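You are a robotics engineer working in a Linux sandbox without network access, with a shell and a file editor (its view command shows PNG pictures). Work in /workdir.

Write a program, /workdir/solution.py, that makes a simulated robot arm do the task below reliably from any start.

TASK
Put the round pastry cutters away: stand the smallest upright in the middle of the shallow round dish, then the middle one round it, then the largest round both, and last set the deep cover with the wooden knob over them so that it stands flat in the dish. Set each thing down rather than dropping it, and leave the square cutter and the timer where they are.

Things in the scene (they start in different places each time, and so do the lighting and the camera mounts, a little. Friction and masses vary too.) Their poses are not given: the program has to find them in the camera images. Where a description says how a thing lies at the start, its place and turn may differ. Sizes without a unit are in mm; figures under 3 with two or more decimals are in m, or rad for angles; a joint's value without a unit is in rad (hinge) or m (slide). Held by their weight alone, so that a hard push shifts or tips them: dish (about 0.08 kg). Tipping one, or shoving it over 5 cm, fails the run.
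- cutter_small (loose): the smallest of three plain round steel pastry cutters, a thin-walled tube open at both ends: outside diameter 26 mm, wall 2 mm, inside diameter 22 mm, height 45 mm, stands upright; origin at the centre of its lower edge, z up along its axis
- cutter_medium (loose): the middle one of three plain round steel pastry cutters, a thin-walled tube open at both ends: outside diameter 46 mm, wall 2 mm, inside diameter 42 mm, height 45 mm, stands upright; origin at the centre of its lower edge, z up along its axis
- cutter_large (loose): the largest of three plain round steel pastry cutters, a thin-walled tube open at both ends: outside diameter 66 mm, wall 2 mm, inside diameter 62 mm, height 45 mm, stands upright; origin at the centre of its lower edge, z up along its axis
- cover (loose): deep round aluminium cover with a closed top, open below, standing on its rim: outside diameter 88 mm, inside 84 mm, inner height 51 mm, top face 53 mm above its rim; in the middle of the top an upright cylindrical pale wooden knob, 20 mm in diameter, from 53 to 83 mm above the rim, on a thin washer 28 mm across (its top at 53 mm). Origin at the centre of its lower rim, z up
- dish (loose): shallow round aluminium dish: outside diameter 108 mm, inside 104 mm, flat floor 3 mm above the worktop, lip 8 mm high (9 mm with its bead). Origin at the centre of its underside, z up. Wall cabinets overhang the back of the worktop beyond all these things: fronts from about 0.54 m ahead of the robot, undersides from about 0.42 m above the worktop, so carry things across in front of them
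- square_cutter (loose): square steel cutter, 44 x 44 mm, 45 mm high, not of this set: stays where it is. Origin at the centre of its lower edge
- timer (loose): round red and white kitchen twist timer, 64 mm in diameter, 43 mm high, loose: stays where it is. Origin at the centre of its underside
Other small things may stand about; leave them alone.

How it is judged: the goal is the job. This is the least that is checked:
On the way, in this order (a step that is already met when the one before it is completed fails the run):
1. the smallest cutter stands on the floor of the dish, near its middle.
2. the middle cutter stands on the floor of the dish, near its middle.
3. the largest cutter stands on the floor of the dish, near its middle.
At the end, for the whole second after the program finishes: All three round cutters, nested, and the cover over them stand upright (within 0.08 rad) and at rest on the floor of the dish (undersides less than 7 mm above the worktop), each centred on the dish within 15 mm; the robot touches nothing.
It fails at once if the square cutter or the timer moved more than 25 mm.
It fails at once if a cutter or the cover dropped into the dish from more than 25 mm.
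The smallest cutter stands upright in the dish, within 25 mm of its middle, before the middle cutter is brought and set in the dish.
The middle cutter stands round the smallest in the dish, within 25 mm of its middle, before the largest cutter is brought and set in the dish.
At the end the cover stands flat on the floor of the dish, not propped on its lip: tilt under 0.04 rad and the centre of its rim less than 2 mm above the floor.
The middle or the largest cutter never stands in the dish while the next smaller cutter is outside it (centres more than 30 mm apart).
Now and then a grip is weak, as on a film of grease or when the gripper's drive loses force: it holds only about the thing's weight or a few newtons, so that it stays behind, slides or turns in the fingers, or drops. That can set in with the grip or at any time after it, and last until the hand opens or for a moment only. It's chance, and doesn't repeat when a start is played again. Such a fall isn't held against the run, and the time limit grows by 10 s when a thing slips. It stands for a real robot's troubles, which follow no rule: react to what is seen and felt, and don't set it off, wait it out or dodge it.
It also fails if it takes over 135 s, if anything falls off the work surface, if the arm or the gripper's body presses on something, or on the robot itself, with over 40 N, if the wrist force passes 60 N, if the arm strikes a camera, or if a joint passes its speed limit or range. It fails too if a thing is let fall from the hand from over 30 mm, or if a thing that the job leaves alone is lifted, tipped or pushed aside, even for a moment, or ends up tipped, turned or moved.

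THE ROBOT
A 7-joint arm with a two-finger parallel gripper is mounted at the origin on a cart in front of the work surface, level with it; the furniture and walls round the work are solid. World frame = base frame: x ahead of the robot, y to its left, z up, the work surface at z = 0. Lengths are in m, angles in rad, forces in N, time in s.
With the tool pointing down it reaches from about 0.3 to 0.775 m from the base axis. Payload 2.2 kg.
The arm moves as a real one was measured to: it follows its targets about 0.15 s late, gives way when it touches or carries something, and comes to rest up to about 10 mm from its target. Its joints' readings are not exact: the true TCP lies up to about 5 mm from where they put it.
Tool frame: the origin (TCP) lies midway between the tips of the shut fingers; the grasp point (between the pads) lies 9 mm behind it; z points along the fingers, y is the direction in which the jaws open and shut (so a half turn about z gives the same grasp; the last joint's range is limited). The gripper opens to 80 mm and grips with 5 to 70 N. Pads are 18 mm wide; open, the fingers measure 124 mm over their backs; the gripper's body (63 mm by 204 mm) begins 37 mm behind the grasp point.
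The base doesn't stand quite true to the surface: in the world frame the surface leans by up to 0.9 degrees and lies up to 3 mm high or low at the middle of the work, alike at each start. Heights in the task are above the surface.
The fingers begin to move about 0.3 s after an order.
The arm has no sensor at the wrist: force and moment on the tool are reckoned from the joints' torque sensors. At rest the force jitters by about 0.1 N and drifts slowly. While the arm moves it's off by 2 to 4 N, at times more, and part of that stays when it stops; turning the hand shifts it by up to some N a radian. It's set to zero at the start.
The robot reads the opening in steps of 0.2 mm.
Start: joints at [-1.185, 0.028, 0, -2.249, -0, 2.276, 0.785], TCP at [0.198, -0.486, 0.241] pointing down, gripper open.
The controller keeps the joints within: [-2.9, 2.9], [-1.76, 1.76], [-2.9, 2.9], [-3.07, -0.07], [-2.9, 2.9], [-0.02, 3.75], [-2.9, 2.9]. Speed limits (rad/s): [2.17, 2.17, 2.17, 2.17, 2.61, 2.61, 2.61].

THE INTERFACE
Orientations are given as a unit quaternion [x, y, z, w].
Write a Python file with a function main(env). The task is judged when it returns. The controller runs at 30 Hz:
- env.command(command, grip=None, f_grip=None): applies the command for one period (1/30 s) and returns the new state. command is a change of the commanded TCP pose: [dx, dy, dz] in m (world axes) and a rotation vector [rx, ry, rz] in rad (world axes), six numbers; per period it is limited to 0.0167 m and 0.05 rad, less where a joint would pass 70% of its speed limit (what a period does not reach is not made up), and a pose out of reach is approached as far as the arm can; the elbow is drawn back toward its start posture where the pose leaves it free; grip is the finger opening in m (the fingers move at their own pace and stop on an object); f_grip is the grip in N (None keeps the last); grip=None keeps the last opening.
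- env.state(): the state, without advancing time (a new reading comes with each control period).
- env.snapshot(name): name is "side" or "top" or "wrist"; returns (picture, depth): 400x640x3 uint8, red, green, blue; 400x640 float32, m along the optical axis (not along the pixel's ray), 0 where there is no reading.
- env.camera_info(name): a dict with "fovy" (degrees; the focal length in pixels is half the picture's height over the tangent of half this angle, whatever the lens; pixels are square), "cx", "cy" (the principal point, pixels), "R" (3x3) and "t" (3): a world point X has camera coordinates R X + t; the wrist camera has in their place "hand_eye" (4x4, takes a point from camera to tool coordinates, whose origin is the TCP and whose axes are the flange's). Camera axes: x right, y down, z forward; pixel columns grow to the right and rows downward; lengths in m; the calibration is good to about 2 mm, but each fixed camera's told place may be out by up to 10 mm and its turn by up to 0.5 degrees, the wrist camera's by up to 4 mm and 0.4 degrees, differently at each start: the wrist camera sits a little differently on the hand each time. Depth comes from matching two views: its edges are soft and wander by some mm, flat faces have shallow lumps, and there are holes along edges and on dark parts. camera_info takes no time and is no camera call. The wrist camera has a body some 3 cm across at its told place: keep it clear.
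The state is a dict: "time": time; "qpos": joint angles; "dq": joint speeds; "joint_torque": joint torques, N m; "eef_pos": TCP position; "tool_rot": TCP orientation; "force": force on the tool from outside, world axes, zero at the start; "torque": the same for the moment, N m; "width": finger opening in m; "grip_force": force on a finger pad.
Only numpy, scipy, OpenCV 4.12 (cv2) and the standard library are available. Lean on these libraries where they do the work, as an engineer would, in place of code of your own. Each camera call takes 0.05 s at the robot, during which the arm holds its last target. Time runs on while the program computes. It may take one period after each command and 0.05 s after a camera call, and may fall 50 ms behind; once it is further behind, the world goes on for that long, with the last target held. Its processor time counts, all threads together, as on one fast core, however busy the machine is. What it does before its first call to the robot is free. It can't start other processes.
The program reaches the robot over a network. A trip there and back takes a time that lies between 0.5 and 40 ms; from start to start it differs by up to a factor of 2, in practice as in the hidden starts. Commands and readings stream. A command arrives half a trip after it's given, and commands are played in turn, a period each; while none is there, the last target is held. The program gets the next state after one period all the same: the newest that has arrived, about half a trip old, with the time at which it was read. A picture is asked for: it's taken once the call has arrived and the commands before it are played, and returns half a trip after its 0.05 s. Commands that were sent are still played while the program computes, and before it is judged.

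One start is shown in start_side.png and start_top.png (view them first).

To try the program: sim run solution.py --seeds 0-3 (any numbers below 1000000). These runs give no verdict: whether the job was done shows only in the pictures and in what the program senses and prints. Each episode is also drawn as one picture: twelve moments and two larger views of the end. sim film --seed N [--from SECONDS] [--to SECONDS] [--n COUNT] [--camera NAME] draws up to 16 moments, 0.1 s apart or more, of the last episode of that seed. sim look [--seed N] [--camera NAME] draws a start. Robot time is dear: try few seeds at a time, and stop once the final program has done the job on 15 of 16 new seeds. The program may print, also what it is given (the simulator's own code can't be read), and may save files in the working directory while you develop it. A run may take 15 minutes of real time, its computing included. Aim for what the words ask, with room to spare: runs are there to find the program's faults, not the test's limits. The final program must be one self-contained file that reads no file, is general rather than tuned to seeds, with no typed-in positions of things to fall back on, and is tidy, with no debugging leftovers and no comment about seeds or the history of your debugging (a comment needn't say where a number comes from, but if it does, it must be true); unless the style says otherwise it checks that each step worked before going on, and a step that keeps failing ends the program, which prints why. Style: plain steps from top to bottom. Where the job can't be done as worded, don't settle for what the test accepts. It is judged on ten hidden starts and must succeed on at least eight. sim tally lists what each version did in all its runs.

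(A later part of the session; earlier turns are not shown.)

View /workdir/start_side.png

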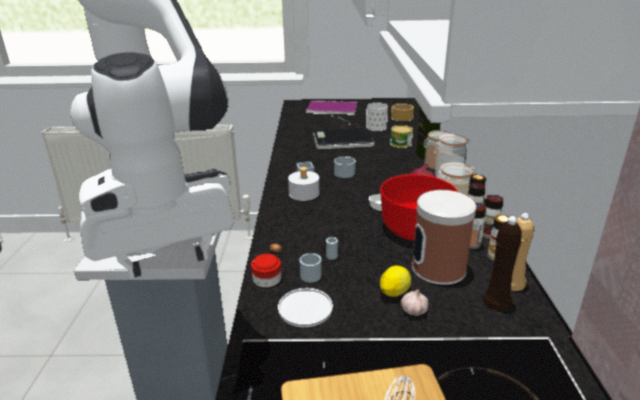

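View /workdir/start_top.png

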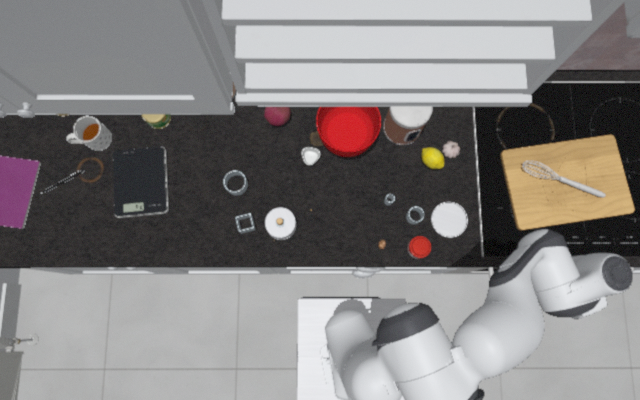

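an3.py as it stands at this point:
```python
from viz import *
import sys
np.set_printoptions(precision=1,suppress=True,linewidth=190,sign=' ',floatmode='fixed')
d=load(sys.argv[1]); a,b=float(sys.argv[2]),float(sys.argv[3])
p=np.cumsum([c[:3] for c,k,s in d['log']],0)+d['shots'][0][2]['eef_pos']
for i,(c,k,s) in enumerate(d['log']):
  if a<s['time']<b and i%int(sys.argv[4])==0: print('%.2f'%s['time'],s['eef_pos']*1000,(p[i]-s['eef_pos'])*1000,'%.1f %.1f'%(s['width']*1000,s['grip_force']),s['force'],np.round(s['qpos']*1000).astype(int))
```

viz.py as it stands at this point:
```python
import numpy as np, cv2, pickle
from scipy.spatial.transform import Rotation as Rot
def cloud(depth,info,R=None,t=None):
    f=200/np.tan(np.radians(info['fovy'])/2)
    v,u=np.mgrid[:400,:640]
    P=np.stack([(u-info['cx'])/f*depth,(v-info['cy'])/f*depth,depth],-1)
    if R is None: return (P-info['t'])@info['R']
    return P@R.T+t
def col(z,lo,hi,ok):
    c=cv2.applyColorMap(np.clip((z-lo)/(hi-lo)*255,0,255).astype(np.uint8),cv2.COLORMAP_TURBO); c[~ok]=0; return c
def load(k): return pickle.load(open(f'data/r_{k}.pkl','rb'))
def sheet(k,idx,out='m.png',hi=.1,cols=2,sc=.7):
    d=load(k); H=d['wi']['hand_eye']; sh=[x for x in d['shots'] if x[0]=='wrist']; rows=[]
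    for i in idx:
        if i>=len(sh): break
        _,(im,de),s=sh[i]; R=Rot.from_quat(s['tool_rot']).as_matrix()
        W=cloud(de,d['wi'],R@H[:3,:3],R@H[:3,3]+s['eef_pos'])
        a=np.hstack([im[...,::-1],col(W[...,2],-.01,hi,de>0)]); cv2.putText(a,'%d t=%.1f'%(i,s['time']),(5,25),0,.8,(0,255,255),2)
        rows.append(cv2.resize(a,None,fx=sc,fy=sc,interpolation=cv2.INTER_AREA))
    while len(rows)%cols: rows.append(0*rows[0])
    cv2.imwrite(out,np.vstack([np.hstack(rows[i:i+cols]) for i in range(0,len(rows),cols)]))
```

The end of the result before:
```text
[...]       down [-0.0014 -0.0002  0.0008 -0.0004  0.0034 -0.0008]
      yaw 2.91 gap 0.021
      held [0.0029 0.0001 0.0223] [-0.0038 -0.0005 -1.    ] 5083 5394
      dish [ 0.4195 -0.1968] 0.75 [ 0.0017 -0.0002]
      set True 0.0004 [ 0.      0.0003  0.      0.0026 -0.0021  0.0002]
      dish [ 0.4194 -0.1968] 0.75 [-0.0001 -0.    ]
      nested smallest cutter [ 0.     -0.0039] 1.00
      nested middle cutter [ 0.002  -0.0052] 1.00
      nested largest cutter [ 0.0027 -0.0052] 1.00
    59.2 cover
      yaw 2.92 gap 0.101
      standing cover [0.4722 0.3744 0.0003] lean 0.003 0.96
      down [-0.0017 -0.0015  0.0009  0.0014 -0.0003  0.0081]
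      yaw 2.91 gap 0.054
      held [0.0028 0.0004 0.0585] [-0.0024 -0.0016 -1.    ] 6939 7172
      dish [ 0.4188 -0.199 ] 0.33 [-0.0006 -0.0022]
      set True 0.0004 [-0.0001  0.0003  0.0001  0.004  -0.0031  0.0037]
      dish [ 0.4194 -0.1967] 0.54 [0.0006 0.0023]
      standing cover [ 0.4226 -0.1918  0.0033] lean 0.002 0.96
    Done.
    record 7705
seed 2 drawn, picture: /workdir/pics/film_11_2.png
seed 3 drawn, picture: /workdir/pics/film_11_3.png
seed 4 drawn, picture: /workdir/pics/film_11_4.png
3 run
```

```bash
cd /workdir; python3 an3.py 7705 68.5 77.8 4; python3 an3.py 7705 19 27 5;  python3 -c "
from viz import *
sheet('7705',range(1,22),hi=.13,cols=3,sc=.5)"
```

View /workdir/m.png

```text
68.61 [ 467.5   85.8  128.6] [-0.9 31.9  3.0] 19.2 35.0 [ 6.0  7.4 -0.3] [  323   139  -134 -2449     1  2541 -1936]
68.74 [ 466.9   56.4  129.0] [-0.4 32.0  2.8] 19.2 35.0 [ 4.1  7.4 -1.0] [  282   127  -155 -2467     1  2547 -1997]
68.88 [ 466.3   27.0  129.4] [-1.5 32.5  2.5] 19.2 35.0 [ 3.4  6.4 -2.5] [  240   118  -175 -2478     1  2551 -2058]
69.01 [465.2  -2.2 129.7] [-4.5 33.3  2.4] 19.2 35.0 [ 5.2  7.0 -1.5] [  198   113  -194 -2485     1  2553 -2119]
69.14 [462.0 -30.8 129.5] [-4.8 33.4  2.6] 19.2 35.0 [ 6.1  7.0 -0.9] [  155   109  -213 -2492     1  2555 -2180]
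69.28 [457.4 -59.0 129.7] [-3.2 33.0  2.7] 19.2 35.0 [ 6.0  7.0 -1.6] [  111   104  -231 -2499     1  2557 -2241]
69.41 [453.2 -87.3 130.3] [-4.5 33.2  2.1] 19.2 35.0 [ 6.2  6.6  0.1] [   67   103  -247 -2499     3  2558 -2303]
69.54 [ 447.3 -115.2  130.6] [-7.1 33.8  1.9] 19.2 35.0 [ 6.0  5.0 -1.3] [   21   103  -263 -2499     5  2560 -2366]
69.67 [ 439.6 -142.5  130.8] [-10.3  36.1   1.8] 19.2 35.0 [ 5.7  6.7 -1.3] [  -25   103  -278 -2499     7  2560 -2428]
69.81 [ 430.2 -169.0  131.0] [-10.2  45.6   1.7] 19.2 35.0 [ 4.6  6.1 -0.5] [  -72   103  -292 -2499     7  2560 -2488]
69.94 [ 420.6 -190.8  130.9] [-4.2 61.5  1.9] 19.2 35.0 [ 5.7  5.1 -1.9] [ -115   103  -300 -2500     7  2560 -2539]
70.08 [ 414.4 -201.4  130.5] [  1.6  71.4   2.3] 19.2 35.0 [ 5.3  5.6 -0.8] [ -141   102  -301 -2503     7  2560 -2567]
70.21 [ 413.3 -202.1  130.6] [  2.6  72.1   2.1] 19.2 35.0 [ 5.2  6.2 -0.8] [ -147   100  -297 -2505     7  2560 -2573]
70.34 [ 414.4 -199.8  130.8] [  1.6  69.8   2.0] 19.2 35.0 [ 5.8  6.5 -0.7] [ -153    99  -286 -2505     7  2560 -2573]
70.62 [ 414.2 -199.9  130.5] [  1.9  69.9   2.2] 19.2 35.0 [ 5.5  6.0 -0.4] [ -177    99  -264 -2505     7  2560 -2573]
70.76 [ 414.2 -199.9  130.6] [  2.6  69.3   1.9] 19.2 35.0 [ 5.8  5.7 -0.4] [ -182    99  -259 -2505     7  2560 -2573]
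70.89 [ 414.6 -199.6  130.6] [  4.0  67.7   1.2] 19.2 35.0 [ 5.7  6.1 -0.8] [ -189    99  -251 -2505     7  2561 -2573]
71.03 [ 415.6 -199.5  130.8] [  4.0  66.7   0.5] 19.2 35.0 [ 5.9  5.8 -1.1] [ -198    99  -241 -2505     7  2565 -2573]
71.16 [ 416.6 -199.5  131.1] [  3.2  66.6   0.2] 19.2 35.0 [ 5.5  5.2 -1.2] [ -206    99  -232 -2505     6  2570 -2573]
71.29 [ 416.9 -199.6  131.1] [  2.8  66.8   0.1] 19.2 35.0 [ 5.5  5.0 -1.0] [ -215    99  -224 -2505     3  2572 -2573]
71.42 [ 416.9 -199.8  131.1] [ 4.5 66.9 -0.5] 19.2 35.0 [ 5.3  5.1 -0.9] [ -224    99  -215 -2505     1  2572 -2573]
71.56 [ 417.9 -200.0  131.3] [ 5.7 67.3 -1.7] 19.2 35.0 [ 4.9  4.8 -0.9] [ -233    99  -206 -2505     0  2577 -2573]
71.69 [ 419.9 -200.0  131.5] [ 5.3 67.4 -3.0] 19.2 35.0 [ 4.8  5.6 -0.6] [ -240    99  -196 -2508    -2  2592 -2570]
71.83 [ 421.3 -199.4  131.0] [ 4.8 66.9 -3.5] 19.2 35.0 [ 4.1  5.6  0.2] [ -247    99  -188 -2513    -4  2609 -2563]
71.96 [ 422.0 -199.0  130.4] [ 4.7 66.2 -6.4] 19.2 35.0 [ 4.1  5.8  0.4] [ -253    99  -180 -2518    -7  2622 -2556]
72.09 [ 422.1 -198.8  129.6] [  5.0  65.6 -12.6] 19.2 35.0 [ 3.9  6.0  1.0] [ -260    99  -173 -2522    -9  2632 -2551]
72.22 [ 421.4 -198.9  125.8] [  6.1  65.2 -16.7] 19.2 35.0 [ 3.7  6.1  0.9] [ -267   107  -166 -2526    -9  2646 -2550]
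72.36 [ 420.8 -199.3  118.2] [  7.4  65.2 -17.3] 19.2 35.0 [ 4.1  5.6  0.7] [ -275   127  -159 -2527    -9  2665 -2550]
72.49 [ 420.3 -199.5  109.0] [  8.8  65.0 -15.6] 19.2 35.0 [ 5.0  5.4  0.0] [ -282   151  -151 -2527    -9  2688 -2550]
72.62 [ 419.9 -199.5  100.5] [ 10.2  64.7 -13.1] 19.2 35.0 [ 4.6  7.0 -0.2] [ -290   174  -143 -2527    -9  2710 -2550]
72.76 [ 420.6 -200.0   94.0] [ 10.5  64.8 -12.1] 19.2 35.0 [ 5.3  5.6  0.6] [ -297   193  -136 -2523    -9  2725 -2550]
72.89 [ 421.9 -200.8   89.1] [  9.9  65.4 -13.4] 19.2 35.0 [ 5.1  4.9  0.3] [ -305   210  -128 -2517    -9  2736 -2550]
73.03 [ 422.6 -201.3   83.7] [  9.4  66.0 -14.7] 19.2 35.0 [ 5.9  4.2  0.6] [ -313   227  -120 -2512    -9  2747 -2550]
73.16 [ 422.7 -201.6   77.3] [  9.4  66.4 -15.3] 19.2 35.0 [ 6.3  4.5  0.7] [ -322   246  -112 -2508    -9  2761 -2550]
73.29 [ 422.7 -201.7   70.3] [  9.5  66.6 -15.2] 19.2 35.0 [ 6.3  5.3 -1.3] [ -331   266  -103 -2505    -8  2777 -2550]
73.42 [ 422.8 -201.5   63.2] [  9.4  66.5 -13.1] 19.2 35.0 [ 6.5  6.2 -0.6] [ -339   286   -94 -2502    -4  2793 -2550]
73.56 [ 424.5 -202.0   60.1] [  7.7  67.1 -11.8] 19.2 35.0 [ 5.6  5.6  4.0] [ -347   297   -86 -2498     0  2806 -2550]
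73.69 [ 425.0 -202.2   60.0] [  7.2  67.3 -11.6] 19.2 35.0 [ 4.8  6.3  7.1] [ -354   298   -80 -2497     2  2808 -2550]
73.83 [ 425.1 -202.2   60.0] [  7.2  67.3 -11.6] 19.2 35.0 [ 4.6  6.3  7.4] [ -358   298   -76 -2497     2  2808 -2550]
73.96 [ 425.4 -203.0   59.5] [  6.8  68.0 -11.1] 27.6 1.1 [ 5.9  5.3  3.7] [ -361   301   -75 -2496     2  2812 -2550]
74.09 [ 425.7 -204.0   59.4] [  6.5  69.0 -11.0] 39.6 2.4 [ 5.4  5.2  5.7] [ -363   302   -74 -2495     2  2813 -2550]
74.22 [ 425.9 -203.8   59.4] [  6.3  68.9 -11.0] 41.8 2.3 [ 5.4  5.3  5.6] [ -365   302   -72 -2495     2  2814 -2550]
74.36 [ 426.0 -203.6   59.4] [-6.4 74.7 -3.0] 42.0 2.4 [ 5.1  5.3  5.7] [ -366   302   -71 -2495     2  2814 -2550]
74.49 [ 425.7 -203.5   59.3] [-7.3 75.4 -1.9] 42.0 2.9 [ 6.6  5.1  6.8] [ -367   302   -70 -2495     2  2813 -2550]
74.62 [ 424.5 -201.9   59.4] [-6.9 74.5  3.5] 42.0 2.0 [ 7.4  6.1  4.8] [ -367   299   -68 -2498     2  2808 -2550]
74.76 [ 422.2 -199.8   59.6] [-4.9 72.4 12.2] 42.0 0.0 [ 6.5  7.0  0.7] [ -367   294   -66 -2501     2  2798 -2550]
74.89 [ 421.2 -198.5   63.2] [-3.5 70.3 16.7] 42.0 0.0 [ 6.6  6.7 -0.1] [ -367   282   -65 -2504     2  2782 -2550]
75.03 [ 422.7 -198.8   72.6] [-4.5 69.6 14.5] 42.0 0.0 [ 6.0  7.5 -0.1] [ -367   257   -65 -2504     2  2760 -2550]
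75.16 [ 423.4 -199.1   82.2] [-5.3 69.1  9.0] 42.0 0.0 [ 5.6  6.0  0.5] [ -368   231   -65 -2507     2  2741 -2550]
75.29 [ 422.8 -199.3   88.7] [-4.9 68.6  3.6] 42.0 0.0 [ 5.2  6.1  1.0] [ -370   211   -65 -2512     0  2729 -2550]
75.42 [ 421.9 -199.7   91.3] [-3.7 68.3  0.0] 42.0 0.0 [ 5.0  6.0  1.1] [ -371   202   -65 -2516    -5  2725 -2550]
75.56 [ 420.8 -199.9   91.0] [-2.7 68.4  0.4] 42.0 0.0 [ 5.6  6.6  0.9] [ -373   202   -65 -2518   -12  2725 -2550]
75.69 [ 420.3 -200.1   90.8] [-3.1 69.1  3.2] 42.0 0.0 [ 5.6  6.1  0.8] [ -373   202   -65 -2519   -15  2725 -2550]
75.83 [ 420.2 -200.4   90.9] [-4.7 70.4  7.6] 42.0 0.0 [ 5.5  6.1  0.5] [ -375   201   -65 -2519   -15  2725 -2550]
75.96 [ 419.6 -200.9   92.9] [-5.3 71.6  7.9] 42.0 0.0 [ 5.4  6.3  0.8] [ -381   196   -61 -2519   -15  2717 -2556]
76.09 [ 418.4 -201.5   97.1] [-4.3 72.3  3.9] 42.0 0.0 [ 5.6  5.8  0.5] [ -389   183   -56 -2520   -15  2703 -2563]
76.22 [ 417.1 -201.2   99.6] [-3.0 71.9  1.4] 42.0 0.0 [ 5.4  6.0  0.8] [ -393   173   -52 -2524   -15  2697 -2566]
19.12 [524.1 -85.1  81.8] [-3.6 71.9  4.2] 25.7 35.0 [ 1.3  2.0 -0.6] [ -169   359    10 -2287   -48  2645  2585]
19.29 [523.8 -84.9  82.3] [-20.2  70.9   9.8] 25.7 35.0 [ 2.1  2.0 -0.9] [ -169   357    10 -2289   -43  2644  2581]
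19.46 [513.5 -83.6  84.7] [-36.9  59.2  10.7] 25.7 35.0 [ 2.2  3.7  0.2] [ -171   332    10 -2321   -26  2644  2563]
19.62 [486.5 -92.0  89.1] [-30.6  40.9   6.6] 25.7 35.0 [ 1.4  6.3 -0.1] [ -190   273     3 -2396   -10  2644  2523]
19.79 [ 458.8 -118.5   93.3] [-19.6  35.0   2.5] 25.7 35.0 [-0.2  4.9  0.1] [ -233   221   -18 -2461    -1  2644  2452]
19.96 [ 438.9 -152.3   95.1] [-15.4  40.5   0.9] 25.7 35.0 [ 0.3  5.9  0.2] [ -289   198   -42 -2489     6  2646  2363]
20.12 [ 422.9 -181.6   94.3] [-7.4 56.6  1.7] 25.7 35.0 [ 0.6  3.5 -1.2] [ -339   192   -62 -2503    12  2651  2281]
20.29 [ 413.5 -196.5   94.1] [  0.9  69.9   2.0] 25.7 35.0 [ 1.0  2.8 -0.3] [ -371   187   -68 -2511    15  2655  2234]
20.46 [ 412.3 -197.4   94.6] [  2.1  70.8   1.5] 25.7 35.0 [ 2.3  4.2 -0.0] [ -374   184   -68 -2514    16  2656  2226]
20.77 [ 412.3 -197.0   94.7] [  2.1  70.7   1.1] 25.7 35.0 [ 2.0  4.0 -0.1] [ -374   184   -67 -2514    16  2656  2225]
20.94 [ 412.5 -196.7   94.7] [ 2.6 71.6 -0.1] 25.7 35.0 [ 1.7  3.9 -0.1] [ -374   184   -67 -2514    16  2656  2225]
21.11 [ 412.9 -195.3   94.6] [ 2.7 71.3 -1.1] 25.7 35.0 [ 0.7  4.2  0.3] [ -374   184   -64 -2515    15  2656  2225]
21.27 [ 413.2 -194.1   94.4] [ 2.5 70.2 -1.1] 25.7 35.0 [ 0.5  3.9  0.6] [ -372   184   -62 -2515    -3  2656  2238]
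21.44 [ 413.3 -193.6   94.4] [ 2.9 69.5 -1.3] 25.7 35.0 [ 0.5  3.9  0.5] [ -371   184   -62 -2516   -13  2656  2248]
21.61 [ 413.3 -193.7   94.4] [ 5.2 68.4 -2.6] 25.7 35.0 [ 0.3  4.1  0.5] [ -371   184   -62 -2516   -17  2656  2252]
21.77 [ 414.5 -194.5   94.7] [ 6.2 68.3 -4.3] 25.7 35.0 [ 0.5  4.3  1.4] [ -371   184   -62 -2517   -32  2667  2270]
21.94 [ 415.8 -195.0   94.6] [ 6.4 68.2 -5.8] 25.7 35.0 [ 0.5  4.1  1.4] [ -370   183   -62 -2522   -49  2685  2291]
22.11 [ 416.8 -195.1   94.4] [ 6.4 67.8 -7.0] 25.7 35.0 [ 0.9  4.8  1.3] [ -369   184   -62 -2526   -60  2699  2304]
22.27 [ 417.4 -195.3   93.3] [  6.4  67.6 -11.2] 25.7 35.0 [ 1.2  5.1  1.5] [ -369   187   -62 -2527   -63  2707  2309]
22.44 [ 417.3 -195.3   89.7] [  6.9  67.0 -16.7] 25.7 35.0 [ 1.3  5.3  1.5] [ -369   197   -62 -2527   -63  2718  2309]
22.61 [ 416.4 -194.8   81.1] [  8.4  65.9 -17.6] 25.7 35.0 [ 1.2  4.3  0.9] [ -369   220   -62 -2527   -63  2738  2309]
22.77 [ 415.7 -194.5   71.0] [ 10.2  64.7 -15.4] 25.7 35.0 [ 1.0  4.7  0.5] [ -369   248   -62 -2525   -63  2764  2309]
22.94 [ 416.9 -195.2   62.7] [ 10.0  64.4 -14.5] 25.7 35.0 [ 2.2  3.7 -0.2] [ -369   274   -62 -2517   -63  2782  2309]
23.11 [ 418.5 -196.0   55.8] [  8.7  64.6 -15.7] 25.7 35.0 [ 2.1  3.8  1.2] [ -369   298   -62 -2508   -63  2795  2309]
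23.27 [ 418.9 -196.4   48.0] [  8.0  64.5 -16.4] 25.7 35.0 [ 1.2  3.6  2.0] [ -369   322   -62 -2501   -63  2811  2309]
23.44 [ 418.6 -197.0   39.6] [  8.1  64.8 -16.5] 25.7 35.0 [ 0.9  3.0  1.7] [ -370   347   -62 -2495   -63  2830  2309]
23.61 [ 418.1 -197.9   31.0] [  8.5  65.7 -16.0] 25.7 35.0 [ 1.2  3.2  0.3] [ -373   372   -62 -2490   -63  2850  2309]
23.77 [ 417.8 -198.5   22.8] [  8.9  66.6 -13.0] 25.7 35.0 [-3.9  2.6 13.3] [ -374   397   -62 -2484   -63  2869  2309]
23.94 [ 419.6 -199.7   22.7] [  7.0  67.8 -12.9] 25.7 35.0 [-1.3  3.5  7.9] [ -375   400   -62 -2481   -63  2877  2309]
24.11 [ 419.7 -199.7   22.7] [  7.0  67.8 -12.9] 25.7 35.0 [-1.4  3.4  7.9] [ -375   400   -62 -2481   -63  2877  2309]
24.27 [ 418.3 -198.9   19.3] [ 8.3 67.1 -9.5] 37.2 0.0 [ 0.6  3.1  1.3] [ -375   409   -61 -2481   -63  2881  2309]
24.44 [ 418.5 -199.0   15.8] [ 8.1 67.1 -5.9] 47.5 0.0 [ 0.0  3.8  0.6] [ -375   420   -61 -2477   -63  2887  2309]
24.61 [ 419.4 -199.4   15.9] [-1.2 71.5 -0.7] 48.0 0.0 [ 0.5  3.9  0.7] [ -375   421   -61 -2474   -63  2887  2309]
24.77 [ 418.5 -198.9   15.5] [-4.9 73.7  5.7] 48.0 0.0 [ 1.1  3.9  0.5] [ -375   421   -61 -2476   -63  2886  2309]
24.94 [ 415.6 -197.0   15.9] [-1.5 72.0 16.0] 48.0 0.0 [ 0.1  3.8 -0.6] [ -375   414   -60 -2484   -63  2881  2309]
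25.11 [ 417.4 -197.2   24.9] [-2.4 72.1 22.5] 48.0 0.0 [ 1.1  3.7 -0.6] [ -378   390   -57 -2487   -63  2862  2309]
25.27 [ 419.7 -198.2   41.0] [-4.8 73.1 21.6] 48.0 0.0 [ 0.1  4.2 -0.4] [ -381   345   -54 -2492   -63  2826  2309]
25.44 [ 419.7 -198.1   57.8] [-5.5 73.4 18.2] 48.0 0.0 [ 0.8  2.9 -0.2] [ -383   296   -52 -2502   -62  2787  2309]
25.61 [ 418.4 -197.3   72.0] [-4.7 72.8 12.3] 48.0 0.0 [ 1.6  3.4 -0.5] [ -385   252   -50 -2512   -61  2752  2309]
25.77 [ 417.1 -196.6   82.0] [-3.2 71.9  6.4] 48.0 0.0 [ 2.0  3.8  0.6] [ -386   221   -49 -2519   -61  2728  2309]
25.94 [ 416.3 -196.2   86.7] [-1.8 71.0  3.5] 48.0 0.0 [ 2.5  4.7  1.1] [ -387   205   -47 -2523   -61  2716  2309]
26.11 [ 416.4 -196.3   88.2] [-1.0 70.6  1.9] 48.0 0.0 [ 2.6  4.9  1.1] [ -389   202   -46 -2523   -61  2712  2308]
26.27 [ 416.4 -196.4   88.3] [-0.5 70.4  1.7] 48.0 0.0 [ 2.6  4.8  0.7] [ -390   201   -46 -2523   -61  2712  2305]
26.44 [ 416.3 -196.5   88.3] [-0.4 70.7  4.5] 48.0 0.0 [ 2.6  4.8  0.4] [ -391   201   -45 -2523   -61  2712  2303]
26.61 [ 416.8 -196.6   89.3] [-0.7 71.5  8.9] 48.0 0.0 [ 2.4  4.8  0.7] [ -395   199   -41 -2523   -50  2712  2292]
26.77 [ 418.3 -197.2   94.1] [-2.1 72.3  5.9] 48.0 0.0 [ 1.3  5.3  0.7] [ -406   188   -31 -2523   -17  2707  2260]
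26.94 [ 418.6 -197.2   98.3] [-2.4 72.3  1.7] 48.0 0.0 [ 0.8  5.8  0.4] [ -415   176   -24 -2525     3  2699  2241]
```

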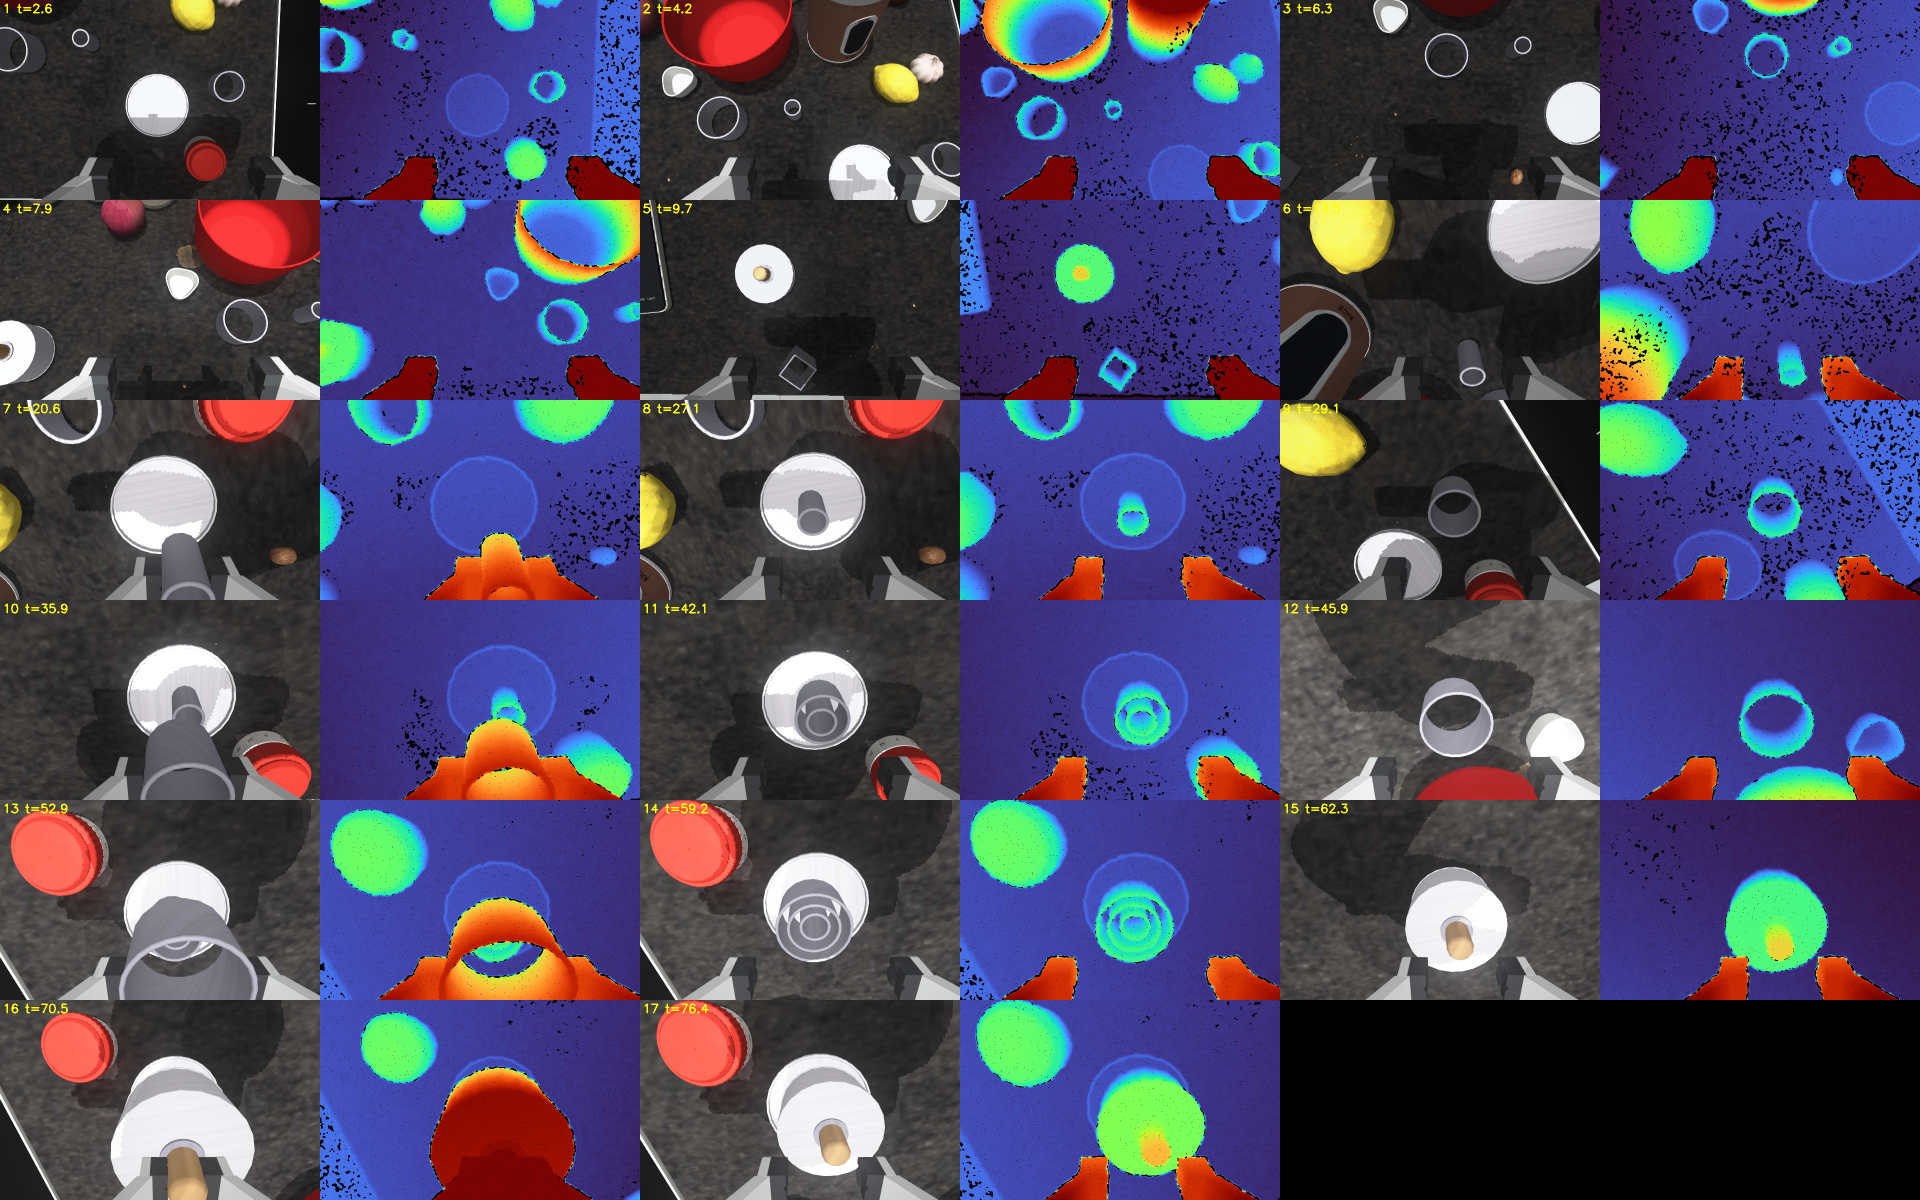

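```bash
cd /workdir; python3 an3.py 7705 0 14 5 | cut -c1-140; cat > an5.py <<'E'
from viz import *
import glob
np.set_printoptions(precision=2,suppress=True,linewidth=190)
for f in sorted(glob.glob('data/r_*')):
  d=pickle.load(open(f,'rb')); H=d['wi']['hand_eye']; _,(im,de),s=d['shots'][0]
  T=cloud(de,d['wi'],H[:3,:3],H[:3,3])[de>0]; F=T[T[:,2]<.015]
  fr=np.percentile(F[:,0],90); G=F[abs(F[:,0]-fr)<.0015]
  print(f,H[:3,3]*1e3,'front %.2f'%(fr*1e3),np.percentile(G[:,2],[50,90,98,99.5])*1e3, np.percentile(F[:,2],[90,95,98])*1e3)
E
python3 an5.py
```

```text
0.11 [ 197.3 -485.8  240.8] [-0.0 -0.0  0.0] 80.4 0.0 [ 0.1  0.0 -0.1] [-1185    27     0 -2250     0  2276   785]
0.28 [ 197.3 -485.8  240.8] [ 2.3  2.9 -0.1] 80.4 0.0 [ 0.1 -0.0 -0.0] [-1185    27     0 -2250     0  2276   785]
0.44 [ 198.2 -484.9  240.3] [13.5 17.2 -0.3] 80.4 0.0 [-0.4 -0.5  0.4] [-1184    27     2 -2252     0  2276   785]
0.61 [ 209.2 -474.8  236.1] [ 23.3  33.0   2.9] 80.4 0.0 [ 0.5  0.6 -0.6] [-1172    24    16 -2264     3  2276   762]
0.78 [ 232.5 -450.0  233.3] [ 22.0  35.7   4.6] 80.4 0.0 [ 3.3 -0.0 -1.3] [-1142    -2    41 -2305    33  2283   698]
0.94 [ 255.8 -420.9  233.7] [ 20.7  34.1   3.1] 80.4 0.0 [ 3.8  1.3  0.0] [-1105   -48    65 -2363    74  2310   612]
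1.11 [ 276.9 -392.3  233.2] [ 21.6  33.0   2.5] 80.4 0.0 [ 2.8 -1.1  0.1] [-1063   -92    85 -2422   118  2344   520]
1.27 [ 298.6 -364.2  231.8] [ 21.9  32.4   2.7] 80.4 0.0 [ 3.5 -0.0 -0.1] [-1013  -127   102 -2472   162  2382   430]
1.44 [ 320.7 -336.3  230.5] [ 21.8  32.0   2.9] 80.4 0.0 [ 3.9 -1.1  1.2] [ -956  -154   118 -2514   206  2422   343]
1.61 [ 342.6 -308.4  229.4] [ 21.9  31.6   2.9] 80.4 0.0 [ 2.4 -1.8 -0.4] [ -894  -176   131 -2550   248  2465   260]
1.77 [ 364.4 -280.4  228.4] [ 21.9  30.9   2.8] 80.4 0.0 [ 3.8 -2.5 -0.3] [ -827  -190   144 -2579   287  2512   180]
1.94 [ 386.0 -252.7  227.4] [ 17.5  24.6   3.0] 80.4 0.0 [ 3.3 -0.8 -0.1] [ -757  -196   155 -2601   323  2562   105]
2.11 [ 403.7 -229.2  226.7] [ 5.9  8.8  3.3] 80.4 0.0 [ 4.8 -0.3 -0.1] [ -694  -196   161 -2615   349  2608    43]
2.27 [ 410.9 -219.5  226.6] [-0.9 -0.5  3.4] 80.4 0.0 [ 3.6  1.3 -0.2] [ -664  -196   161 -2623   357  2634    10]
2.44 [ 410.8 -220.4  226.6] [-0.8  0.4  3.4] 80.4 0.0 [ 3.2  0.3  0.8] [ -658  -196   154 -2624   357  2639    -4]
2.71 [ 410.7 -220.8  226.9] [-0.6  0.9  3.1] 80.4 0.0 [ 3.0  1.0  0.8] [ -641  -196   135 -2624   357  2640    -8]
2.88 [ 410.9 -220.4  226.9] [ 1.1  5.2  2.3] 80.4 0.0 [ 3.0  0.9  0.8] [ -633  -196   128 -2625   357  2641    -8]
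3.04 [ 412.4 -217.8  226.1] [ 7.4 21.3 -0.0] 80.4 0.0 [ 2.2 -0.9  1.3] [ -616  -196   119 -2631   365  2656   -10]
3.21 [ 421.1 -200.8  222.4] [10.2 31.9 -0.9] 80.4 0.0 [ 4.8 -1.2  0.8] [ -557  -196   112 -2660   454  2726   -48]
3.38 [ 433.4 -170.3  218.1] [ 9.8 29.8 -1.3] 80.4 0.0 [ 6.5 -0.0  1.2] [ -432  -196    92 -2706   664  2851  -159]
3.54 [ 440.2 -144.7  217.5] [13.6 29.8 -5.0] 80.4 0.0 [ 6.1  0.3  0.6] [ -275  -196    44 -2728   955  2962  -354]
3.71 [ 441.1 -130.4  216.6] [18.1 28.6 -6.3] 80.4 0.0 [ 5.0 -0.1  0.1] [ -153  -191    -8 -2719  1255  3023  -595]
3.88 [ 444.6 -119.4  215.2] [15.4 19.4 -5.2] 80.4 0.0 [ 4.3  1.4  0.2] [  -88  -173   -30 -2684  1529  3047  -835]
4.04 [ 448.4 -117.1  213.8] [11.6 17.1 -3.8] 80.4 0.0 [ 4.4  0.7 -0.1] [  -78  -156   -31 -2660  1630  3053  -932]
4.30 [ 449.7 -117.8  213.3] [10.2 17.9 -3.3] 80.4 0.0 [ 4.3  0.2  0.4] [  -78  -150   -32 -2654  1641  3054  -945]
4.47 [ 449.7 -117.8  213.3] [ 8.6 23.8 -2.7] 80.4 0.0 [ 4.3  0.2  0.4] [  -78  -150   -32 -2654  1641  3054  -945]
4.63 [ 450.3 -116.6  213.6] [ 1.6 45.8 -0.4] 80.4 0.0 [ 4.2 -0.5  0.3] [  -78  -150   -28 -2655  1629  3056  -932]
4.80 [ 452.4 -104.3  212.0] [-10.0  67.6   5.1] 80.4 0.0 [ 4.9 -2.2  0.8] [  -77  -150     8 -2681  1447  3075  -727]
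4.97 [452.9 -81.1 211.8] [-20.3  79.7   9.1] 80.4 0.0 [ 4.9  0.0 -0.1] [ -103  -168    84 -2730  1182  3088  -421]
5.13 [450.5 -56.0 218.1] [-27.7  89.8   6.8] 80.4 0.0 [ 4.1 -0.1 -1.3] [ -215  -218   235 -2782   919  3067  -112]
5.30 [442.0 -17.4 223.6] [-27.7  81.8   4.7] 80.4 0.0 [ 5.8 -0.5  1.6] [ -339  -297   414 -2811   713  2956   165]
5.47 [ 428.3   14.7  227.5] [-17.9  63.7   2.3] 80.4 0.0 [ 5.5  1.6  1.3] [ -396  -377   529 -2819   602  2826   351]
5.63 [ 418.8   28.6  230.1] [-8.8 51.4 -0.1] 80.4 0.0 [ 5.0  1.2 -0.4] [ -406  -423   568 -2821   549  2751   444]
5.80 [ 416.1   28.4  229.5] [-6.1 51.6  0.5] 80.4 0.0 [ 4.9  0.5 -0.9] [ -408  -430   569 -2824   524  2737   473]
5.97 [ 415.7   26.0  229.3] [-5.7 54.0  0.7] 80.4 0.0 [ 4.6  0.2 -0.4] [ -408  -430   562 -2825   505  2737   486]
6.13 [ 415.8   23.3  229.9] [-5.8 56.7  0.1] 80.4 0.0 [ 4.8  0.4 -1.0] [ -406  -430   553 -2825   486  2736   497]
6.39 [ 415.2   23.4  230.4] [-4.8 57.5 -0.5] 80.4 0.0 [ 4.9 -0.4 -0.4] [ -388  -430   532 -2827   464  2736   513]
6.56 [ 414.8   24.0  230.6] [-0.7 67.5 -2.2] 80.4 0.0 [ 4.8 -0.7 -0.1] [ -377  -430   522 -2829   454  2736   522]
6.72 [ 414.7   32.2  230.7] [ 8.6 85.3 -6.1] 80.4 0.0 [ 6.0 -2.3 -0.3] [ -353  -429   519 -2831   450  2745   545]
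6.89 [ 421.1   55.1  229.7] [13.3 93.3 -9.5] 80.4 0.0 [ 6.7 -2.3  0.3] [ -308  -404   546 -2842   450  2845   605]
7.06 [ 429.6   89.0  224.1] [16.0 90.5 -8.3] 80.4 0.0 [ 5.1 -1.4  0.8] [ -298  -347   640 -2853   432  3008   711]
7.22 [ 436.7  119.7  217.5] [18.4 86.7 -5.5] 80.4 0.0 [ 5.8  0.1  0.2] [ -400  -291   823 -2854   381  3164   837]
7.39 [ 443.9  135.9  213.9] [15.6 82.8 -3.7] 80.4 0.0 [ 6.0  0.5  0.2] [ -596  -273  1061 -2845   357  3267   917]
7.56 [ 450.5  148.7  211.2] [ 9.5 71.3 -1.2] 80.4 0.0 [ 4.0  1.0 -0.8] [ -774  -273  1266 -2827   343  3328   973]
7.72 [ 453.8  149.5  209.3] [  6.2  70.5   0.7] 80.4 0.0 [ 4.3  0.0 -2.1] [ -846  -273  1333 -2821   322  3347  1000]
7.98 [ 454.9  149.5  209.1] [  5.1  70.6   0.9] 80.4 0.0 [ 5.0  0.7 -2.1] [ -859  -273  1338 -2820   292  3350  1025]
8.15 [ 454.8  150.4  209.0] [  3.4  75.3   1.7] 80.4 0.0 [ 5.2  0.6 -2.2] [ -859  -273  1338 -2820   283  3350  1034]
8.32 [ 455.0  153.9  209.7] [-3.7 93.7  3.7] 80.4 0.0 [ 5.1  0.4 -1.8] [ -857  -273  1337 -2818   268  3349  1050]
8.48 [ 451.0  174.2  209.6] [ -9.8 105.8   7.9] 80.4 0.0 [ 4.8 -0.3 -1.3] [ -797  -274  1310 -2793   262  3281  1080]
8.65 [ 442.0  210.6  213.1] [-11.2 102.8   8.6] 80.4 0.0 [ 5.4 -2.3 -0.4] [ -691  -293  1265 -2734   262  3125  1133]
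8.82 [ 430.5  245.9  220.0] [-10.0 100.4   5.8] 80.4 0.0 [ 4.6 -2.6 -0.5] [ -615  -315  1244 -2665   249  2957  1200]
8.98 [ 419.3  275.7  227.3] [-6.7 95.7  1.6] 80.4 0.0 [ 5.4 -1.4 -0.0] [ -575  -319  1243 -2590   216  2803  1273]
9.15 [ 410.8  298.0  234.2] [-0.7 81.6 -4.2] 80.4 0.0 [ 5.4  1.1  2.0] [ -561  -307  1255 -2524   172  2684  1343]
9.32 [ 408.0  307.3  235.4] [ 2.0 72.7 -5.4] 80.4 0.0 [ 4.5 -0.2  1.3] [ -560  -275  1260 -2491   125  2636  1391]
9.48 [ 408.9  307.6  233.4] [ 1.1 72.4 -3.4] 80.4 0.0 [ 4.8 -0.7  1.9] [ -552  -242  1246 -2484    83  2632  1420]
10.03 [ 408.2  308.8  232.0] [ 1.8 71.1 -2.1] 80.4 0.0 [ 5.4 -1.2  1.6] [ -492  -197  1181 -2483    21  2632  1463]
10.19 [ 408.5  308.5  232.8] [ 2.4 66.0 -4.4] 80.4 0.0 [ 5.1 -0.8  1.6] [ -480  -195  1169 -2483     9  2631  1473]
10.36 [ 409.9  305.0  233.8] [  4.1  48.1 -11.4] 75.1 0.0 [ 4.3 -0.1  1.7] [ -444  -187  1124 -2484    -9  2627  1494]
10.53 [ 414.3  284.2  228.6] [  4.5  37.3 -15.1] 59.0 0.0 [ 3.5  1.0  1.8] [ -405  -182  1047 -2507    -9  2627  1518]
10.69 [ 419.0  249.2  218.2] [  4.6  39.8 -13.9] 48.5 0.0 [ 3.9  0.2 -0.1] [ -374  -179   952 -2544     7  2627  1548]
10.86 [ 422.4  215.7  209.0] [  6.0  40.9 -13.9] 48.0 0.0 [ 3.6  0.0  0.5] [ -350  -178   863 -2580    40  2632  1580]
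11.03 [ 425.8  183.4  200.6] [  7.5  40.7 -14.7] 48.0 0.0 [ 3.7 -0.3  0.5] [ -335  -174   781 -2612    66  2646  1620]
11.19 [ 429.5  150.8  192.0] [  8.7  40.8 -15.3] 48.0 0.0 [ 3.0  0.3  0.4] [ -331  -163   704 -2636    81  2660  1665]
11.36 [ 433.1  119.2  183.3] [  9.9  40.0 -15.8] 48.0 0.0 [ 1.2  0.7  1.2] [ -331  -144   629 -2652    87  2672  1715]
11.53 [ 436.6   88.7  174.6] [ 11.3  37.9 -16.2] 48.0 0.0 [ 1.6  0.5 -0.8] [ -331  -118   554 -2658    88  2680  1771]
11.69 [ 439.7   58.0  165.5] [ 13.0  36.2 -16.3] 48.0 0.0 [ 3.6  0.9 -0.7] [ -337   -89   482 -2658    88  2689  1827]
11.86 [ 442.1   26.3  156.4] [ 15.5  35.4 -16.4] 48.0 0.0 [ 3.0  0.8 -0.7] [ -352   -57   418 -2653    88  2696  1885]
12.03 [446.6  -4.5 148.5] [ 15.8  33.7 -17.7] 48.0 0.0 [ 2.6  2.0  0.0] [ -367   -19   357 -2633    86  2696  1947]
12.19 [451.9 -36.1 139.9] [ 15.4  32.8 -18.2] 48.0 0.0 [ 2.6  3.5 -0.9] [ -382    27   297 -2604    72  2696  2018]
12.36 [457.5 -67.9 130.6] [ 14.6  32.2 -18.1] 48.0 0.0 [ 1.7  3.5  1.6] [ -394    77   238 -2566    57  2696  2092]
12.53 [463.5 -99.9 121.3] [ 15.8  33.4 -17.5] 48.0 0.0 [ 1.8  3.6 -0.7] [ -404   130   181 -2522    46  2696  2168]
12.69 [ 470.9 -130.8  112.5] [ 28.1  45.9 -13.9] 48.0 0.0 [-0.1  3.0  1.0] [ -410   186   130 -2469    38  2693  2244]
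12.86 [ 487.8 -151.3  107.4] [31.2 62.9 -9.9] 48.0 0.0 [ 0.2  1.9 -0.5] [ -411   248   101 -2389    31  2668  2310]
13.03 [ 510.9 -155.9  105.1] [12.5 67.4 -7.6] 48.0 0.0 [ 1.3  2.9  0.4] [ -405   305   100 -2303    26  2636  2353]
13.19 [ 520.4 -154.5  101.7] [ 3.1 66.0 -4.1] 48.0 0.0 [ 0.9  4.6  1.2] [ -396   333    97 -2267    26  2620  2368]
13.36 [ 520.3 -155.6  100.9] [ 3.1 67.1 -3.3] 48.0 0.0 [ 0.8  4.7  1.7] [ -393   336    93 -2263    26  2617  2369]
13.62 [ 520.3 -155.9  100.9] [ 3.6 68.1 -3.6] 48.0 0.0 [ 1.0  5.0  1.6] [ -389   336    89 -2263    26  2616  2369]
13.79 [ 520.4 -155.2  100.8] [ 4.9 70.2 -4.3] 48.0 0.0 [ 1.1  4.8  1.3] [ -385   336    86 -2263    26  2616  2371]
13.96 [ 521.3 -152.2  100.7] [ 4.9 68.7 -4.7] 48.0 0.0 [ 1.5  4.9  1.1] [ -372   336    80 -2263    18  2616  2385]
data/r_5917.pkl [ 81.25 -11.71 -92.82] front 7.76 [-17.1   -8.09  -5.94  -5.05] [-6.76 -4.44  0.89]
data/r_7705.pkl [ 81.25 -11.71 -92.82] front 9.42 [-14.79  -4.74  -2.23  -1.48] [-3.69 -1.43  2.8 ]
data/r_8520.pkl [ 81.26 -11.71 -92.82] front 6.06 [-15.82  -7.42  -5.21  -4.19] [-5.75 -3.17  2.88]
data/r_8662.pkl [ 81.25 -11.71 -92.82] front 9.41 [-17.58  -8.74  -6.54  -5.78] [-7.5  -5.17 -0.53]
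data/r_9151.pkl [ 81.25 -11.72 -92.82] front 6.86 [-16.63  -8.34  -6.28  -5.48] [-6.82 -4.6   0.16]
```

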